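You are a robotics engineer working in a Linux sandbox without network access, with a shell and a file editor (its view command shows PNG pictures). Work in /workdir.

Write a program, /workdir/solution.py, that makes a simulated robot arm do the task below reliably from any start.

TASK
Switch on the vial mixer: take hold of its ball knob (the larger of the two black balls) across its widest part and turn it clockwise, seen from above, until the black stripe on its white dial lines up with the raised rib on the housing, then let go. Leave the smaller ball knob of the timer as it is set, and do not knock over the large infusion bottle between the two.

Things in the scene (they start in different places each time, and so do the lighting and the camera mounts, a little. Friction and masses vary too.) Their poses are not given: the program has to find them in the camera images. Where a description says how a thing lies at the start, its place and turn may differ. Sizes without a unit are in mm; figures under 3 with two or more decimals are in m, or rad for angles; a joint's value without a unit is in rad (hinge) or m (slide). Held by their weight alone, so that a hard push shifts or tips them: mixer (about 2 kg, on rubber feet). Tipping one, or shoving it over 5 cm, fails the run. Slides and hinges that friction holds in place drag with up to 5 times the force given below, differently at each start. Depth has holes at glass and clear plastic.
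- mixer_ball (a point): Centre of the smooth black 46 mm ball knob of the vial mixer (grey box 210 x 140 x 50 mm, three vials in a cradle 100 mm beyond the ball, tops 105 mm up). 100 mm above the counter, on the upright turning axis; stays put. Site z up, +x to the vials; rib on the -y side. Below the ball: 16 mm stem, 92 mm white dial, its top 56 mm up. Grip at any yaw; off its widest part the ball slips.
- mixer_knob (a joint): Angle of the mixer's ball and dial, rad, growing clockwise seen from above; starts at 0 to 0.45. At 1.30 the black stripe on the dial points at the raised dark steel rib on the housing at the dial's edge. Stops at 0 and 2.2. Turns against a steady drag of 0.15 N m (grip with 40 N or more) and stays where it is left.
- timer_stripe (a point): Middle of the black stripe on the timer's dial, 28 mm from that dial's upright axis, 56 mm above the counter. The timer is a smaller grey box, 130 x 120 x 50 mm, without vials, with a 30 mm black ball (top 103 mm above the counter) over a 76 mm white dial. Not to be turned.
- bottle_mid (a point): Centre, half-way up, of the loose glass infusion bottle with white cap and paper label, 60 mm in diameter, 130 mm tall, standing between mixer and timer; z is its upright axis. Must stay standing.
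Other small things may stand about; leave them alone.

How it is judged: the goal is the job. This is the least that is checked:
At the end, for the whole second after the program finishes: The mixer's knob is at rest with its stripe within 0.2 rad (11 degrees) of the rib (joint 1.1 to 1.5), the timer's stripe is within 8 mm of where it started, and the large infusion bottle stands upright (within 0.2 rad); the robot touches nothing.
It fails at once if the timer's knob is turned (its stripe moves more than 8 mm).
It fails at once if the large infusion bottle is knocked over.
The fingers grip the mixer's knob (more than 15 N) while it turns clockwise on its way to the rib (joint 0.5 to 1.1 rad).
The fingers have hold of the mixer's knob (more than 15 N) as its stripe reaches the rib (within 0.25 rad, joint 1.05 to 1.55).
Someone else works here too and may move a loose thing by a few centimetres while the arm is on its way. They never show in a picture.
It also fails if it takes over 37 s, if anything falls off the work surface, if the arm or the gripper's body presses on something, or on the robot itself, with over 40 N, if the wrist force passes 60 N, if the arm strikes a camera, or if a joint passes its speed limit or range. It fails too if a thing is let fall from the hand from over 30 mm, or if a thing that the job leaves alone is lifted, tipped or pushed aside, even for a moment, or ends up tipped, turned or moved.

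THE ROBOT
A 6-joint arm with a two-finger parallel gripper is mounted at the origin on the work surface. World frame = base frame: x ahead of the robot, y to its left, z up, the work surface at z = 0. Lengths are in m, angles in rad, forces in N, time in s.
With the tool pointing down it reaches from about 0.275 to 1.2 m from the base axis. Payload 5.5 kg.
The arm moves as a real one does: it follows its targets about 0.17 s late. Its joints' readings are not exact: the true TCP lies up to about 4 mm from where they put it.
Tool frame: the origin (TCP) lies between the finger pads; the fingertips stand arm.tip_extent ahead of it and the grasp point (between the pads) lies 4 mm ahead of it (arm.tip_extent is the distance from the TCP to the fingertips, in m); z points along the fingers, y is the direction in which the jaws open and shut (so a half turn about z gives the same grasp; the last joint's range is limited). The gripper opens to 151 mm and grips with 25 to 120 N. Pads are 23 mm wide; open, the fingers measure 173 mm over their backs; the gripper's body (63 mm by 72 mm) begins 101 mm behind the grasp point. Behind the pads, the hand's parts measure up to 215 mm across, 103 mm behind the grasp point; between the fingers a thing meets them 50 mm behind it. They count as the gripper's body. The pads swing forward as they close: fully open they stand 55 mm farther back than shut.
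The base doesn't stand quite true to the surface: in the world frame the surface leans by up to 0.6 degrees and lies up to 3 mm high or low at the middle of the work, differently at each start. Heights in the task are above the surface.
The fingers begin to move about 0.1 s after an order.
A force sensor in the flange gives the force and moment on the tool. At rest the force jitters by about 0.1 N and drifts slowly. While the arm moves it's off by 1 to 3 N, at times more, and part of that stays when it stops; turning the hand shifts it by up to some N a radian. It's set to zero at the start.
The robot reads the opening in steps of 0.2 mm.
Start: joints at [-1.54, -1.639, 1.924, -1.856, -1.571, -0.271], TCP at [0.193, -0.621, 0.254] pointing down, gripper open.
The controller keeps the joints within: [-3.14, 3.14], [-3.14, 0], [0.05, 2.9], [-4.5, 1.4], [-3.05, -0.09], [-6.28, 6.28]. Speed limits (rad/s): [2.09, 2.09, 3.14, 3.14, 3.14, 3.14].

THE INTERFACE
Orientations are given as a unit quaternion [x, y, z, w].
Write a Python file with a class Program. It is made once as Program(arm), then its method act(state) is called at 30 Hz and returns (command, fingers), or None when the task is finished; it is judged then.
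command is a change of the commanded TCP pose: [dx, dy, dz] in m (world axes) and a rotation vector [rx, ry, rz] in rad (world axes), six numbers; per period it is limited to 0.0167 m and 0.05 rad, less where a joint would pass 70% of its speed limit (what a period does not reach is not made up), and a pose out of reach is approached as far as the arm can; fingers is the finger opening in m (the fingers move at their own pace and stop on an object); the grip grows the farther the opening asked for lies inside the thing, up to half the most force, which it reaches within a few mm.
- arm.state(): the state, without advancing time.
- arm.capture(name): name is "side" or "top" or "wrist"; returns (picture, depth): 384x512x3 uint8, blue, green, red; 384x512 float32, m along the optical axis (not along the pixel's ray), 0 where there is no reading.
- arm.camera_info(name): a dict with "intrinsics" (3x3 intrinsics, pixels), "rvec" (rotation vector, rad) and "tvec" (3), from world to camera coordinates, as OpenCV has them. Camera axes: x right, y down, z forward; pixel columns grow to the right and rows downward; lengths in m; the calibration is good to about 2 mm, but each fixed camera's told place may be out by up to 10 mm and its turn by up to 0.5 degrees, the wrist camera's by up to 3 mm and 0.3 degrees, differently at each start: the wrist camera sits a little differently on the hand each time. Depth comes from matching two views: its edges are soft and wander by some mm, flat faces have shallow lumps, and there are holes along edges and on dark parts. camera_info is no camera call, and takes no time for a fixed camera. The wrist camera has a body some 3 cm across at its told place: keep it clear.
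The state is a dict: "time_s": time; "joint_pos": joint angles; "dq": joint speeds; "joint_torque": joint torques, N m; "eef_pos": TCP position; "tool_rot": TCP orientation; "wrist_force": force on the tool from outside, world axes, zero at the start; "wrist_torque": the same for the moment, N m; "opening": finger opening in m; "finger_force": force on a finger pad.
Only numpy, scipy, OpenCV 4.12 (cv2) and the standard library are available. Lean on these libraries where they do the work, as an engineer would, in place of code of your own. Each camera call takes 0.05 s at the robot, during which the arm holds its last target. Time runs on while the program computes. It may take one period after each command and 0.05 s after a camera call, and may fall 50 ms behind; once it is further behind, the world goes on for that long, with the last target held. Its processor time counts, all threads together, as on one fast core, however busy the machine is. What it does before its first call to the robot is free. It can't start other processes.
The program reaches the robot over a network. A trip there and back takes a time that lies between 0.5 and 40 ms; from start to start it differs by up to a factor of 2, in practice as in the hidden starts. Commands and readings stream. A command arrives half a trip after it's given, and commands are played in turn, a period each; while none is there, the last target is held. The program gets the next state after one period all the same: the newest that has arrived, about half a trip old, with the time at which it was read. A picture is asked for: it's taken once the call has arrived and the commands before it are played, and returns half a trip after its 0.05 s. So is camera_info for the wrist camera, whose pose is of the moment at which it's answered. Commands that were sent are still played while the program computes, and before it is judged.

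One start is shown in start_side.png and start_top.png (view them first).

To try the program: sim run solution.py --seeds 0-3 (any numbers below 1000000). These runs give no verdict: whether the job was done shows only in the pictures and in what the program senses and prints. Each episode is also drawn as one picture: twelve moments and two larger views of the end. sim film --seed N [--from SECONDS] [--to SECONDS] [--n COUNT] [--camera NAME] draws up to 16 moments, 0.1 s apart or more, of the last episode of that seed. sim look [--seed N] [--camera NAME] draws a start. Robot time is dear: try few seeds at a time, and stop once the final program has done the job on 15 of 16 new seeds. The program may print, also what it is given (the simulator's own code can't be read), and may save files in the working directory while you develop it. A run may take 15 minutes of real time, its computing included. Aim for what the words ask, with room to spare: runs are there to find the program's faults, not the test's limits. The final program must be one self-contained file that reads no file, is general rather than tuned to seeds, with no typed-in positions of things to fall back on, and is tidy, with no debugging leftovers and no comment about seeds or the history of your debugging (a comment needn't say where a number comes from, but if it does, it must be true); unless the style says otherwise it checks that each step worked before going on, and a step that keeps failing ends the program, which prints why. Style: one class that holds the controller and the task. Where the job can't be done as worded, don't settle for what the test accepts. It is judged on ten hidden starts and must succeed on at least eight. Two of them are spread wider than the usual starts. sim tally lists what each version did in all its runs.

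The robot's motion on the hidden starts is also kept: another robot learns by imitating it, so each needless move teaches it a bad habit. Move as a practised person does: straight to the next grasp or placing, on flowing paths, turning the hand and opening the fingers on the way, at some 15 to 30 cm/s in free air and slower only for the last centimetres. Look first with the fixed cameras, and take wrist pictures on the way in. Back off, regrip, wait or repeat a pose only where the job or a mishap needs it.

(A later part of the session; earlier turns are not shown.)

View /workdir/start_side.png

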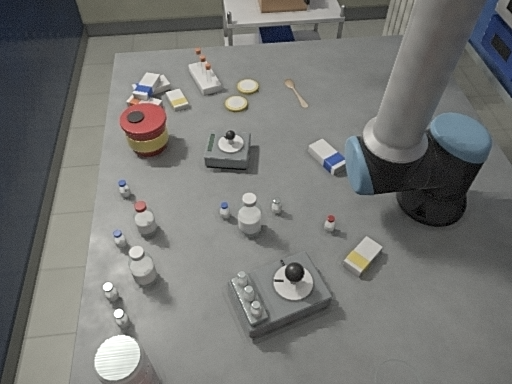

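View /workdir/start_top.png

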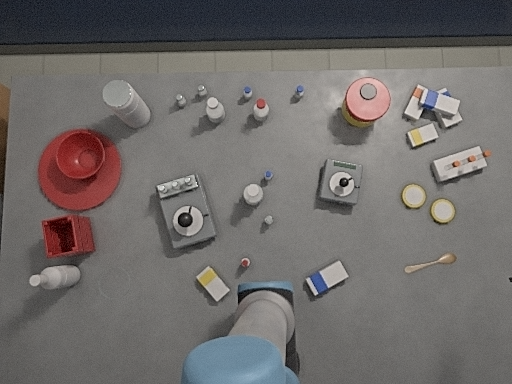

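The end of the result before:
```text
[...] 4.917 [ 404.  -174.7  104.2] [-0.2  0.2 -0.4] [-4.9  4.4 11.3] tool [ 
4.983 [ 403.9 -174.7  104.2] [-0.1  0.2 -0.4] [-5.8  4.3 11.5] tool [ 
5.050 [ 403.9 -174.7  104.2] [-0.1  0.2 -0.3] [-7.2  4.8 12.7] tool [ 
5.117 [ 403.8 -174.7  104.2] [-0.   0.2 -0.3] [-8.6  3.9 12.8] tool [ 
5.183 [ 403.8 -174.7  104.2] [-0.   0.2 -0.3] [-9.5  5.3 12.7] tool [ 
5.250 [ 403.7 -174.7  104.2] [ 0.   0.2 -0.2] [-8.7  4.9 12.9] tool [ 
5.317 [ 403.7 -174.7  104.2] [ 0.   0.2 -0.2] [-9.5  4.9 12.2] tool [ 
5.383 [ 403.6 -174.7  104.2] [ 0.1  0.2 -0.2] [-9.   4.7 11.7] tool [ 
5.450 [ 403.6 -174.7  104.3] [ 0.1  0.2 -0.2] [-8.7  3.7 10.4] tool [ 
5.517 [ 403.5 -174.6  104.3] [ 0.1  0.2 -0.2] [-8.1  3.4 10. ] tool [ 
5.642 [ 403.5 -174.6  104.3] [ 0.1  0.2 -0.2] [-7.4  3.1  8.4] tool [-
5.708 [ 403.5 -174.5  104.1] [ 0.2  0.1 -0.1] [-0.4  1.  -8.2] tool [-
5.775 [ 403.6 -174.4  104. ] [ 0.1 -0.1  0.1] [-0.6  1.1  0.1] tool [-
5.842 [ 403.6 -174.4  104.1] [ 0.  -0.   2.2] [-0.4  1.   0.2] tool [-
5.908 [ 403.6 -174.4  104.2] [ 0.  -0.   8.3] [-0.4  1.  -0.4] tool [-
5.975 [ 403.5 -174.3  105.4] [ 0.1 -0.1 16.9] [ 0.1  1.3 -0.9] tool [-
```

```bash
cd /workdir; sed -n 1,190p solution.py; sim run solution.py --seeds 100-107
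```

```text
"""Switch on the vial mixer: grip its ball knob from above and turn the stripe to the rib.

A fixed camera finds the mixer, the wrist camera refines it on the way in. The hand grips with
its camera over the stripe, so that stripe and rib can be compared without letting go.
Bearings are angles about the world's z axis, so a clockwise turn lowers them.
"""
from types import SimpleNamespace

import cv2
import numpy as np
from scipy.interpolate import BSpline
from scipy.ndimage import gaussian_filter1d
from scipy.optimize import least_squares
from scipy.spatial.transform import Rotation, Slerp

PERIOD = 1 / 30
PICTURE_AGE = 0.052          # of a picture, against the state read just after it
UP = np.array([0.0, 0.0, 1.0])

# The mixer.
BALL_RADIUS = 0.023
BALL_HEIGHT = 0.100
BALL_OVER_DIAL = 0.044
BALL_OVER_RIB = 0.050
BOX_X, BOX_Y = (-0.075, 0.135), (-0.070, 0.070)  # outline of the housing about the knob
USUAL_TURN = 1.075           # stripe to rib, in the middle of the knob's starting range
LINED_UP = 0.06              # stripe to rib, when no more turning is needed

# The hand.
CLEAR_OPENING = 0.080
GRIP_OPENING = 0.030
GRIP_FORCE = 40.0
HELD_OPENING = 0.044         # on the ball's widest part, the pads giving a little
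TCP_OVER_BALL = 0.001        # puts the middle of the pads on the ball's widest part

# The motion.
TRAVEL_HEIGHT = 0.150        # over the ball's centre
DROP_HEIGHT = 0.060          # from here down the hand moves upright
BASE_CLEARANCE = 0.40
FREE_SPEED, NEAR_SPEED, ACCELERATION = 0.29, 0.09, 0.6
TURN_SPEED = 1.1
LOOK_DISTANCES = (0.19, 0.055)  # path left to go at each wrist picture
BUMP_FORCE = 12.0
LEAN_FORCE = 10.0            # keeps the housing from turning with a stiff knob
FORCE_DOUBT = 8.0            # the force reading may shift this much as the hand turns
COMPLIANCE = 0.0003          # m/s of giving way per N
ATTEMPTS = 3


class Program:
    def __init__(self, arm):
        cv2.setNumThreads(1)
        self.arm = arm
        self.state = arm.state()
        self.position = np.array(self.state["eef_pos"], float)     # as commanded
        self.rotation = Rotation.from_quat(self.state["tool_rot"])  # as commanded
        self.fingers = self.state["opening"]
        self.mount = None    # the wrist camera in the tool frame
        self.ball = None     # centre of the mixer's ball
        self.rib = None      # bearing of the rib from the knob's axis
        self.to_turn = None  # clockwise angle from the stripe to the rib
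        self.rest_force = None  # the force reading with nothing touched
        self.steps = self.task()

    def act(self, state):
        self.state = state
        return next(self.steps, None)

    # ---------------------------------------------------------------- task

    def task(self):
        self.read_mount()
        if not any(self.survey(name) for name in ("top", "side", "top")):
            print("Stopped: the fixed cameras do not show the mixer.")
            return
        for _ in range(ATTEMPTS):
            problem = yield from self.reach()
            problem = problem or (yield from self.grip())
            problem = problem or (yield from self.turn())
            if not (yield from self.let_go()):
                print("Stopped: the fingers do not open.")
                return
            self.inspect()
            if abs(self.to_turn) < 2 * LINED_UP:
                print(f"Mixer switched on: stripe {self.to_turn:+.3f} rad from the rib.")
                return
            problem = problem or "the stripe has not stayed at the rib"
            print(f"Attempt failed: {problem}.")
        print(f"Stopped after {ATTEMPTS} attempts: {problem}.")

    def reach(self):
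        """Sweep over the counter and down around the ball, correcting by wrist pictures."""
        aim = self.ball.copy()
        path, length = self.plan(aim + TCP_OVER_BALL * UP)
        start_rotation = self.rotation
        swing = (self.pointing_down(self.rib + self.to_turn) * start_rotation.inv()).as_rotvec()
        swing_length = max(length - LOOK_DISTANCES[0], 0.4 * length)
        top_speed = min(FREE_SPEED, swing_length * 0.9 / (np.linalg.norm(swing) + 1e-6))
        looks = [distance for distance in LOOK_DISTANCES if distance < length]
        shift, shift_speed = np.zeros(3), np.zeros(3)
        travelled, speed = 0.0, 0.0
        rest_force = self.state["wrist_force"]
        while True:
            left = length - travelled
            if looks and left <= looks[0]:
                looks.pop(0)
                if not self.inspect() and not looks:
                    return "the wrist camera does not show the knob"
                self.fingers = CLEAR_OPENING  # any sooner they would hide the ball
                rest_force = self.state["wrist_force"]
            if np.linalg.norm(self.state["wrist_force"] - rest_force) > BUMP_FORCE:
                for _ in range(2):
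                    yield self.command(self.state["eef_pos"] + 0.01 * UP)
                return "the hand met something on its way"

            # Ease the path over to where the ball was last seen.
            miss = self.ball - aim - shift
            shift_speed += PERIOD * (64 * miss - 14 * shift_speed)
            shift += PERIOD * shift_speed
            if left < 1e-4 and np.linalg.norm(miss) < 5e-4:
                break

            # Stay above the ball for as long as the fingers would not clear it.
            room = left if np.linalg.norm(miss[:2]) < 0.008 else max(left - 0.042, 0.0)
            limit = min(top_speed, NEAR_SPEED + 1.1 * max(left - 0.03, 0.0),
                        np.sqrt(ACCELERATION * room))
            speed = min(limit, speed + ACCELERATION * PERIOD)
            travelled = min(travelled + speed * PERIOD, length)
            turned = Rotation.from_rotvec(swing * self.ease(travelled / swing_length))
            yield self.command(path(travelled) + shift, turned * start_rotation)

        for _ in range(30):
            if np.linalg.norm(self.state["eef_pos"] - self.position) < 0.006:
                return None
            yield self.command()
        return "the arm does not get to the knob"

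    def grip(self):
        """Close on the ball, giving way to whichever finger touches first."""
        self.fingers = GRIP_OPENING
        self.rest_force = self.state["wrist_force"]
        for _ in range(45):
            lean = LEAN_FORCE if self.state["finger_force"] > 5 else 0.0
            yield self.command(self.give_way(lean))
            if self.holding(GRIP_FORCE):
                return None
        return "the fingers do not hold the ball across its widest part"

    def turn(self):
        """Turn the stripe to the rib, and make up for slip before letting go."""
        for _ in range(ATTEMPTS):
            start_rotation, angle = self.rotation, self.to_turn
            count = int((0.25 + 1.3 * abs(angle) / TURN_SPEED) / PERIOD)
            for i in range(1, count + 5):
                turned = Rotation.from_rotvec(-UP * angle * self.ease(i / count))
                yield self.command(self.give_way(LEAN_FORCE), turned * start_rotation)
                if not self.holding(GRIP_FORCE / 2):
                    return "the ball slipped from the fingers"
            self.ball[:2] = self.state["eef_pos"][:2]
            if not self.read_dial(self.wrist_view()):
                return "the dial is not seen while turning"
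            if abs(self.to_turn) < LINED_UP:
                return None
        return "the dial does not follow the hand"

    def let_go(self):
        """Open the fingers and rise clear of the ball; False if they stay shut."""
        self.fingers = CLEAR_OPENING
        for _ in range(45):
            if self.state["opening"] > 2 * BALL_RADIUS + 0.012:
                break
            yield self.command()
        else:
            return False
        start = self.position
        rise = max(self.ball[2] + 0.09 - start[2], 0.0)
        for i in range(1, 24):
            yield self.command(start + UP * rise * self.ease(i / 20))
        return True

    # ---------------------------------------------------------------- motion

    def command(self, position=None, rotation=None):
        """One period's order, which brings the commanded pose to the given one."""
        position = self.position if position is None else position
        rotation = self.rotation if rotation is None else rotation
        move = self.clip(position - self.position, 0.016)
        spin = self.clip((rotation * self.rotation.inv()).as_rotvec(), 0.049)
        self.position = self.position + move
        self.rotation = Rotation.from_rotvec(spin) * self.rotation
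seed 100: ran (8.89 s, 0.06 s of it while the program computed)
  peaks (forces smoothed over 0.04 s; joint_speed as a share of its limit): {'wrist_N': 17.16, 'joint_speed': 0.39}
  printed:
    Mixer switched on: stripe +0.010 rad from the rib.
seed 101: ran (8.07 s, 0.07 s of it while the program computed)
  peaks (forces smoothed over 0.04 s; joint_speed as a share of its limit): {'wrist_N': 28.42, 'joint_speed': 0.35}
  printed:
    Mixer switched on: stripe +0.010 rad from the rib.
seed 102: ran (9.67 s, 0.07 s of it while the program computed)
  peaks (forces smoothed over 0.04 s; joint_speed as a share of its limit): {'wrist_N': 14.28, 'joint_speed': 0.37}; upsets: ['bottle was moved 26 mm at 3.0 s']
  printed:
    Mixer switched on: stripe -0.000 rad from the rib.
seed 103: ran (8.27 s, 0.07 s of it while the program computed)
  peaks (forces smoothed over 0.04 s; joint_speed as a share of its limit): {'wrist_N': 20.38, 'joint_speed': 0.36}; upsets: ['bottle was moved 18 mm at 2.6 s']
  printed:
    Mixer switched on: stripe -0.000 rad from the rib.
seed 104: ran (9.48 s, 0.05 s of it while the program computed)
  peaks (forces smoothed over 0.04 s; joint_speed as a share of its limit): {'wrist_N': 14.77, 'joint_speed': 0.36}
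  printed:
    Mixer switched on: stripe -0.010 rad from the rib.
seed 105: ran (9.59 s, 0.06 s of it while the program computed)
  peaks (forces smoothed over 0.04 s; joint_speed as a share of its limit): {'wrist_N': 21.99, 'joint_speed': 0.35}
  printed:
    Mixer switched on: stripe +0.030 rad from the rib.
seed 106: ran (8.09 s, 0.06 s of it while the program computed)
  peaks (forces smoothed over 0.04 s; joint_speed as a share of its limit): {'wrist_N': 19.34, 'joint_speed': 0.36}
  printed:
    Mixer switched on: stripe +0.020 rad from the rib.
seed 107: ran (8.74 s, 0.07 s of it while the program computed)
  peaks (forces smoothed over 0.04 s; joint_speed as a share of its limit): {'wrist_N': 23.04, 'joint_speed': 0.4}
  printed:
    Mixer switched on: stripe -0.000 rad from the rib.
seed 100 drawn, picture: /workdir/pics/film_33_100.png
seed 101 drawn, picture: /workdir/pics/film_33_101.png
seed 102 drawn, picture: /workdir/pics/film_33_102.png
seed 103 drawn, picture: /workdir/pics/film_33_103.png
seed 104 drawn, picture: /workdir/pics/film_33_104.png
seed 105 drawn, picture: /workdir/pics/film_33_105.png
seed 106 drawn, picture: /workdir/pics/film_33_106.png
seed 107 drawn, picture: /workdir/pics/film_33_107.png
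8 run
```

```bash
cd /workdir; sim run solution.py --seeds 108-115 | grep -v drawn; python3 - <<'E'
import cv2,glob,numpy as np
ims=[cv2.imread(glob.glob(f'pics/film_*_{s}.png')[0]) for s in range(100,116)]
for name,sl in(('ew',np.s_[675:1000,100:500]),('et',np.s_[740:1040,700:1150])):
    t=[i[sl] for i in ims]
    cv2.imwrite(name+'.png',np.vstack([np.hstack(t[i:i+4]) for i in range(0,16,4)]))
E
sim film --seed 103 --from 1.6 --to 7.2 --n 16; sim tally
```

View /workdir/ew.png

View /workdir/et.png

```text
seed 108: ran (9.07 s, 0.07 s of it while the program computed)
  peaks (forces smoothed over 0.04 s; joint_speed as a share of its limit): {'wrist_N': 20.09, 'joint_speed': 0.37}; upsets: ['bottle was moved 27 mm at 2.5 s']
  printed:
    Mixer switched on: stripe +0.010 rad from the rib.
seed 109: ran (7.91 s, 0.07 s of it while the program computed)
  peaks (forces smoothed over 0.04 s; joint_speed as a share of its limit): {'wrist_N': 31.02, 'joint_speed': 0.36}
  printed:
    Mixer switched on: stripe +0.010 rad from the rib.
seed 110: ran (7.42 s, 0.07 s of it while the program computed)
  peaks (forces smoothed over 0.04 s; joint_speed as a share of its limit): {'wrist_N': 25.48, 'joint_speed': 0.34}
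  printed:
    Mixer switched on: stripe -0.000 rad from the rib.
seed 111: ran (8.88 s, 0.07 s of it while the program computed)
  peaks (forces smoothed over 0.04 s; joint_speed as a share of its limit): {'wrist_N': 24.49, 'joint_speed': 0.35}
  printed:
    Mixer switched on: stripe +0.005 rad from the rib.
seed 112: ran (9.36 s, 0.05 s of it while the program computed)
  peaks (forces smoothed over 0.04 s; joint_speed as a share of its limit): {'wrist_N': 20.59, 'joint_speed': 0.36}
  printed:
    Mixer switched on: stripe -0.000 rad from the rib.
seed 113: ran (9.62 s, 0.05 s of it while the program computed)
  peaks (forces smoothed over 0.04 s; joint_speed as a share of its limit): {'wrist_N': 22.98, 'joint_speed': 0.38}
  printed:
    Mixer switched on: stripe -0.005 rad from the rib.
seed 114: ran (7.46 s, 0.07 s of it while the program computed)
  peaks (forces smoothed over 0.04 s; joint_speed as a share of its limit): {'wrist_N': 20.51, 'joint_speed': 0.34}
  printed:
    Mixer switched on: stripe +0.020 rad from the rib.
seed 115: ran (7.78 s, 0.07 s of it while the program computed)
  peaks (forces smoothed over 0.04 s; joint_speed as a share of its limit): {'wrist_N': 23.81, 'joint_speed': 0.35}
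  printed:
    Mixer switched on: stripe +0.015 rad from the rib.
8 run
picture: /workdir/pics/part_0_103.png
version 1, probe.py: 1 runs, on seeds 0; peak wrist force 0 N, highest fall 0 mm, largest shift of a thing to be left alone 0 mm
version 2, probe.py: 11 runs, on seeds 1-11; peak wrist force 0 N, highest fall 0 mm, largest shift of a thing to be left alone 0 mm
version 3, dev.py: 1 runs, on seeds 0; peak wrist force 17 N, highest fall 0 mm, largest shift of a thing to be left alone 0 mm
version 4, dev.py: 4 runs, on seeds 1-4; peak wrist force 29 N, highest fall 0 mm, largest shift of a thing to be left alone 0 mm
version 5, dev.py: 6 runs, on seeds 2,5-8,11; peak wrist force 26 N, highest fall 0 mm, largest shift of a thing to be left alone 0 mm
version 6, inj1.py: 1 runs, on seeds 12; peak wrist force 22 N, highest fall 0 mm, largest shift of a thing to be left alone 0 mm
version 7, inj2.py: 1 runs, on seeds 13; peak wrist force 26 N, highest fall 0 mm, largest shift of a thing to be left alone 0 mm
version 8, solution.py as it stands: 16 runs, on seeds 100-115; peak wrist force 31 N, highest fall 0 mm, largest shift of a thing to be left alone 0 mm
```

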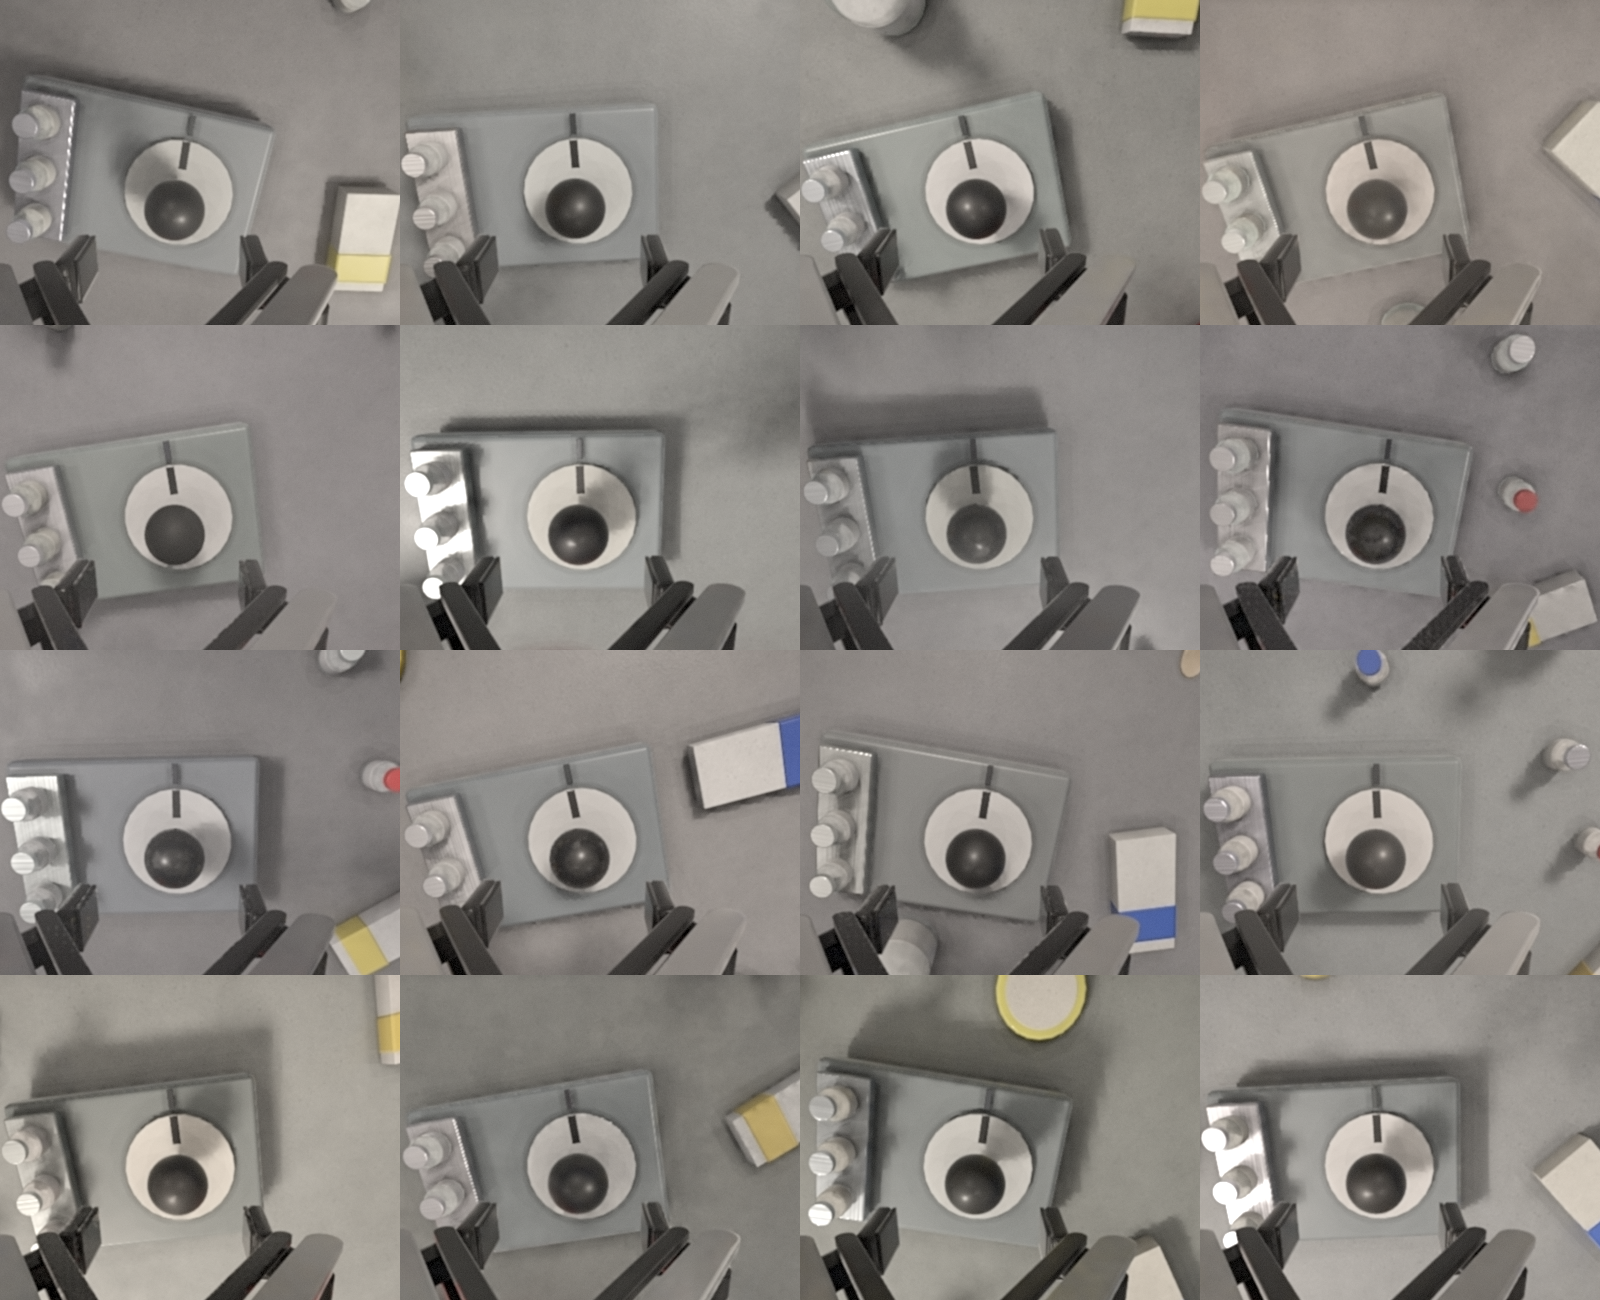

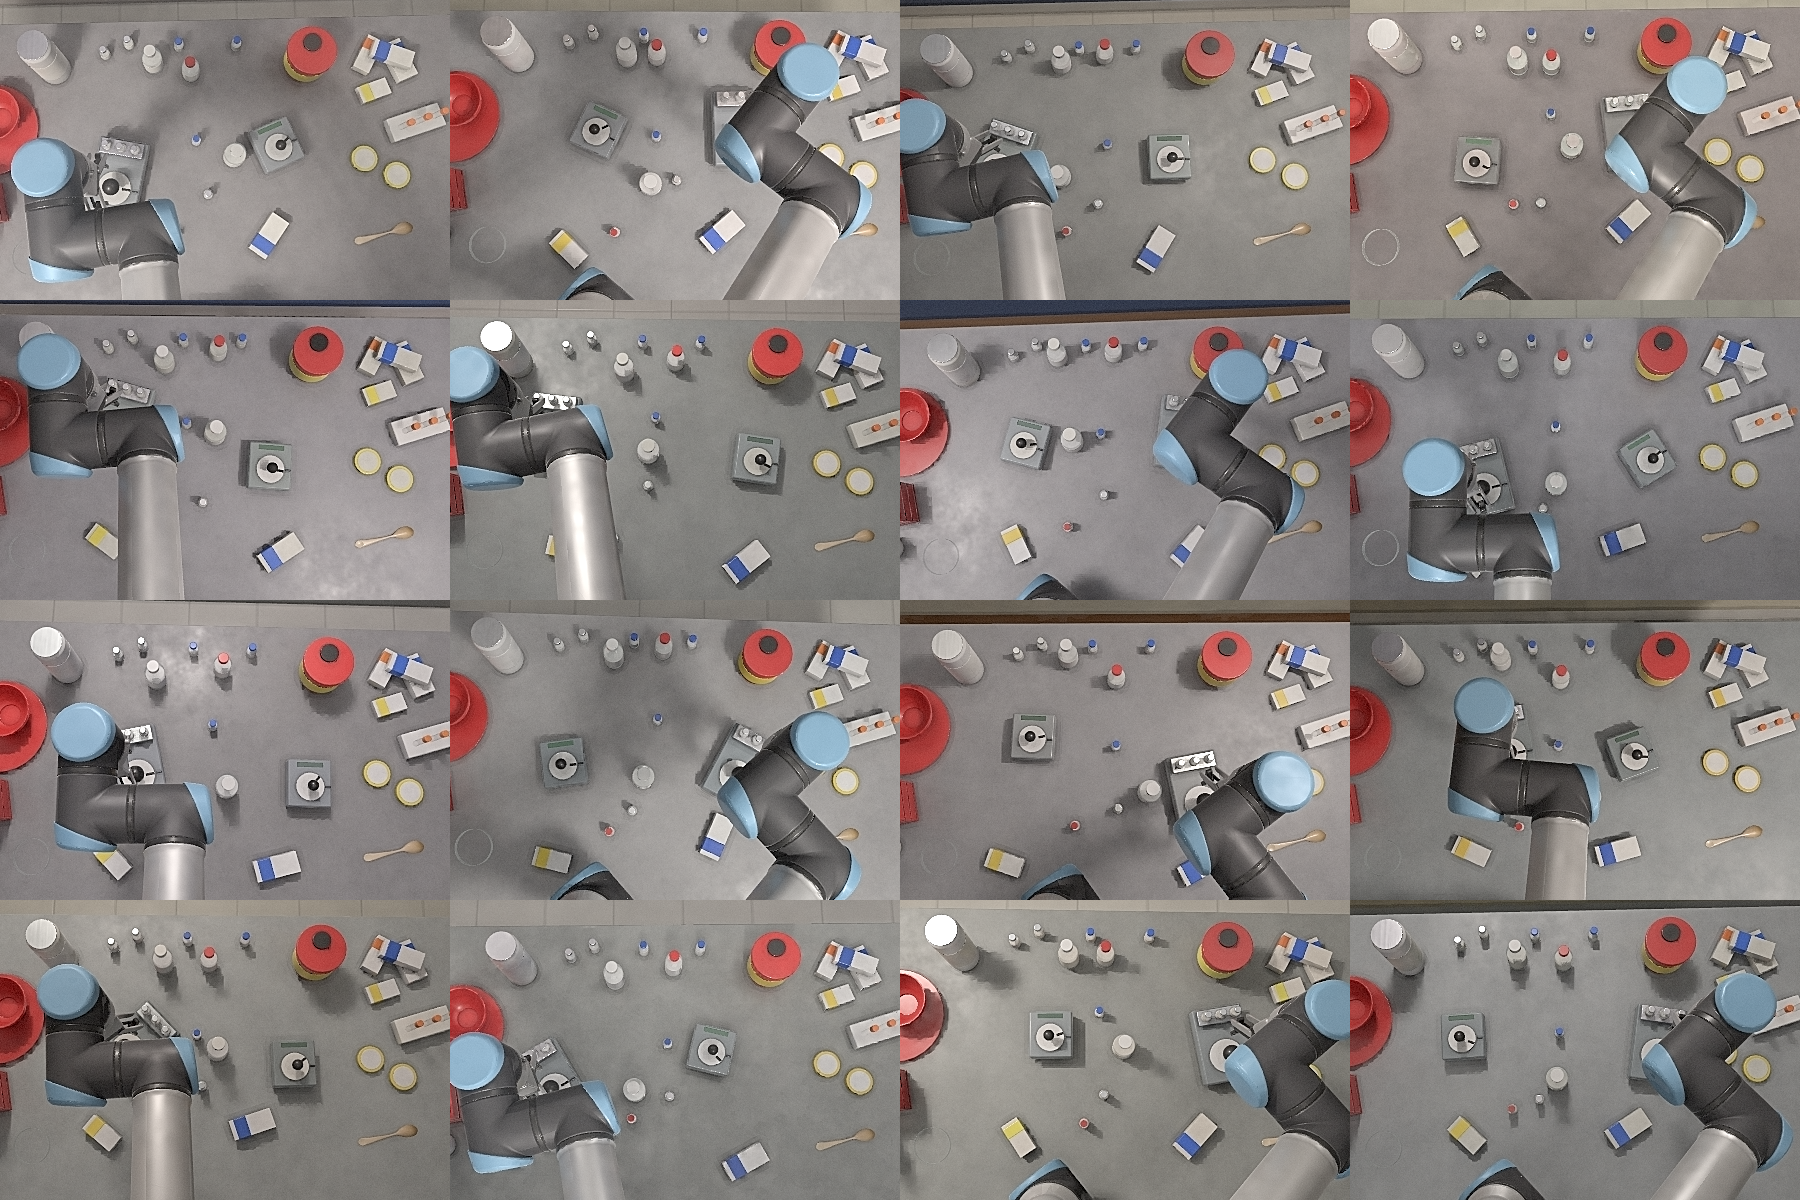

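View /workdir/pics/film_33_103.png

```bash
cd /workdir; cp pics/film_*_111.png c111.png; rm -f inj1.py inj2.py; grep -n -i "seed\|debug\|open(" solution.py
```

View /workdir/c111.png

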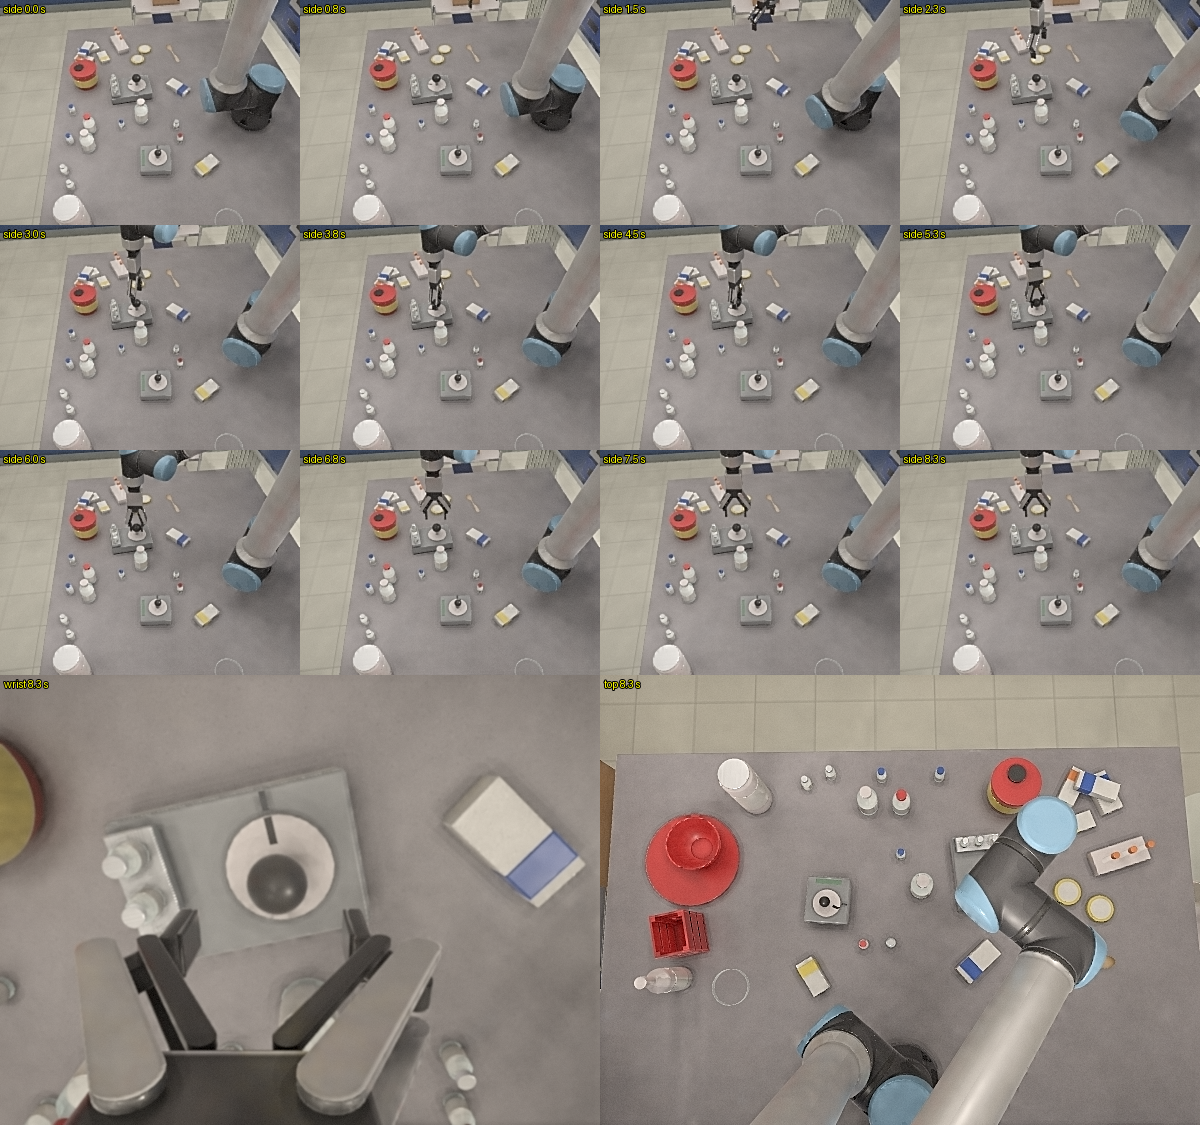

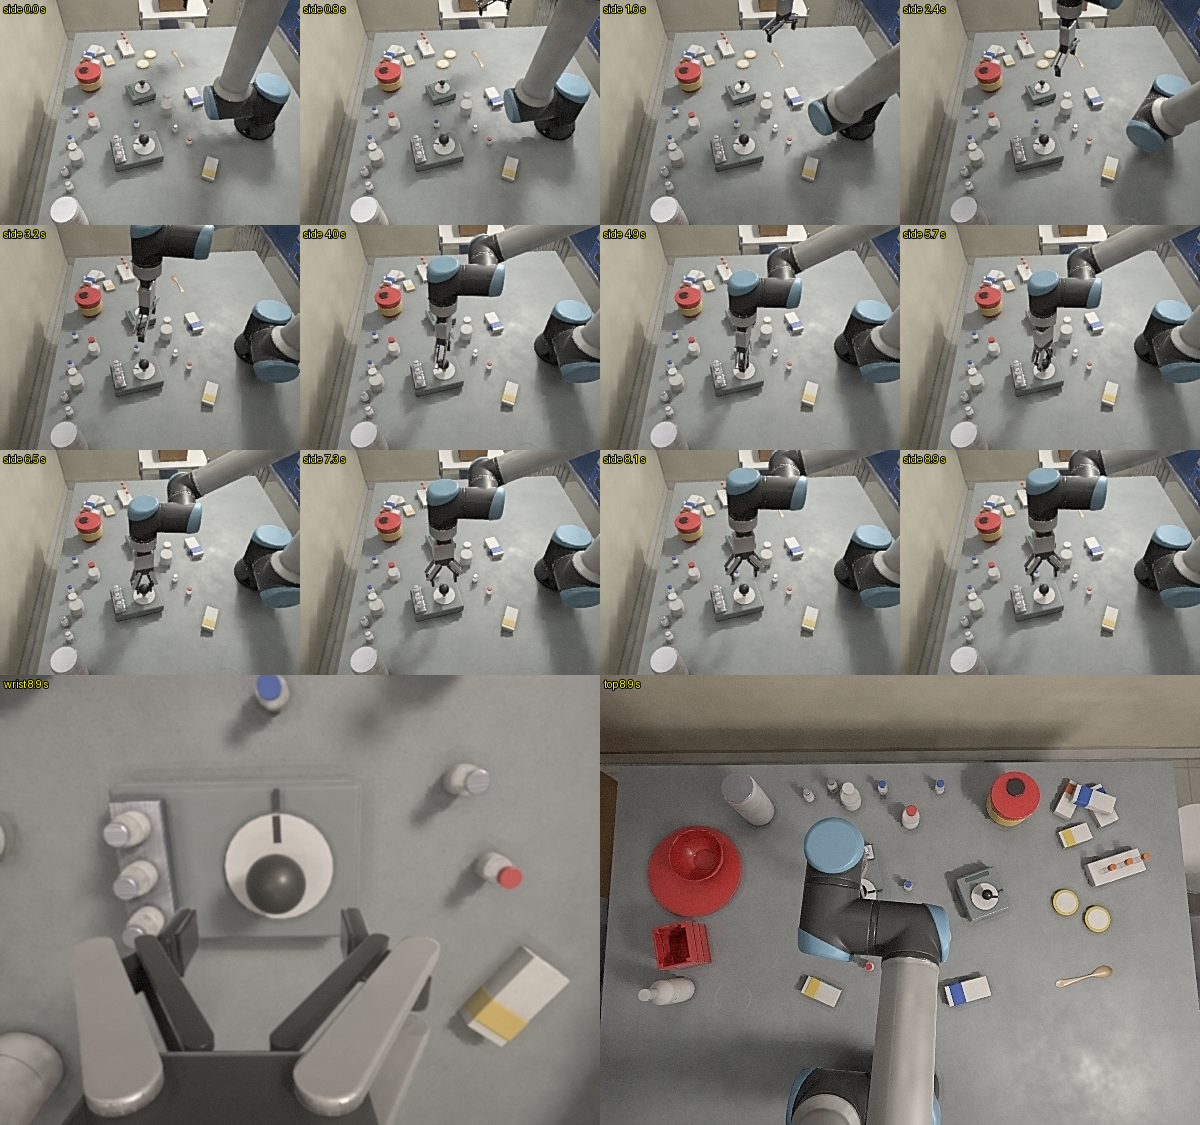

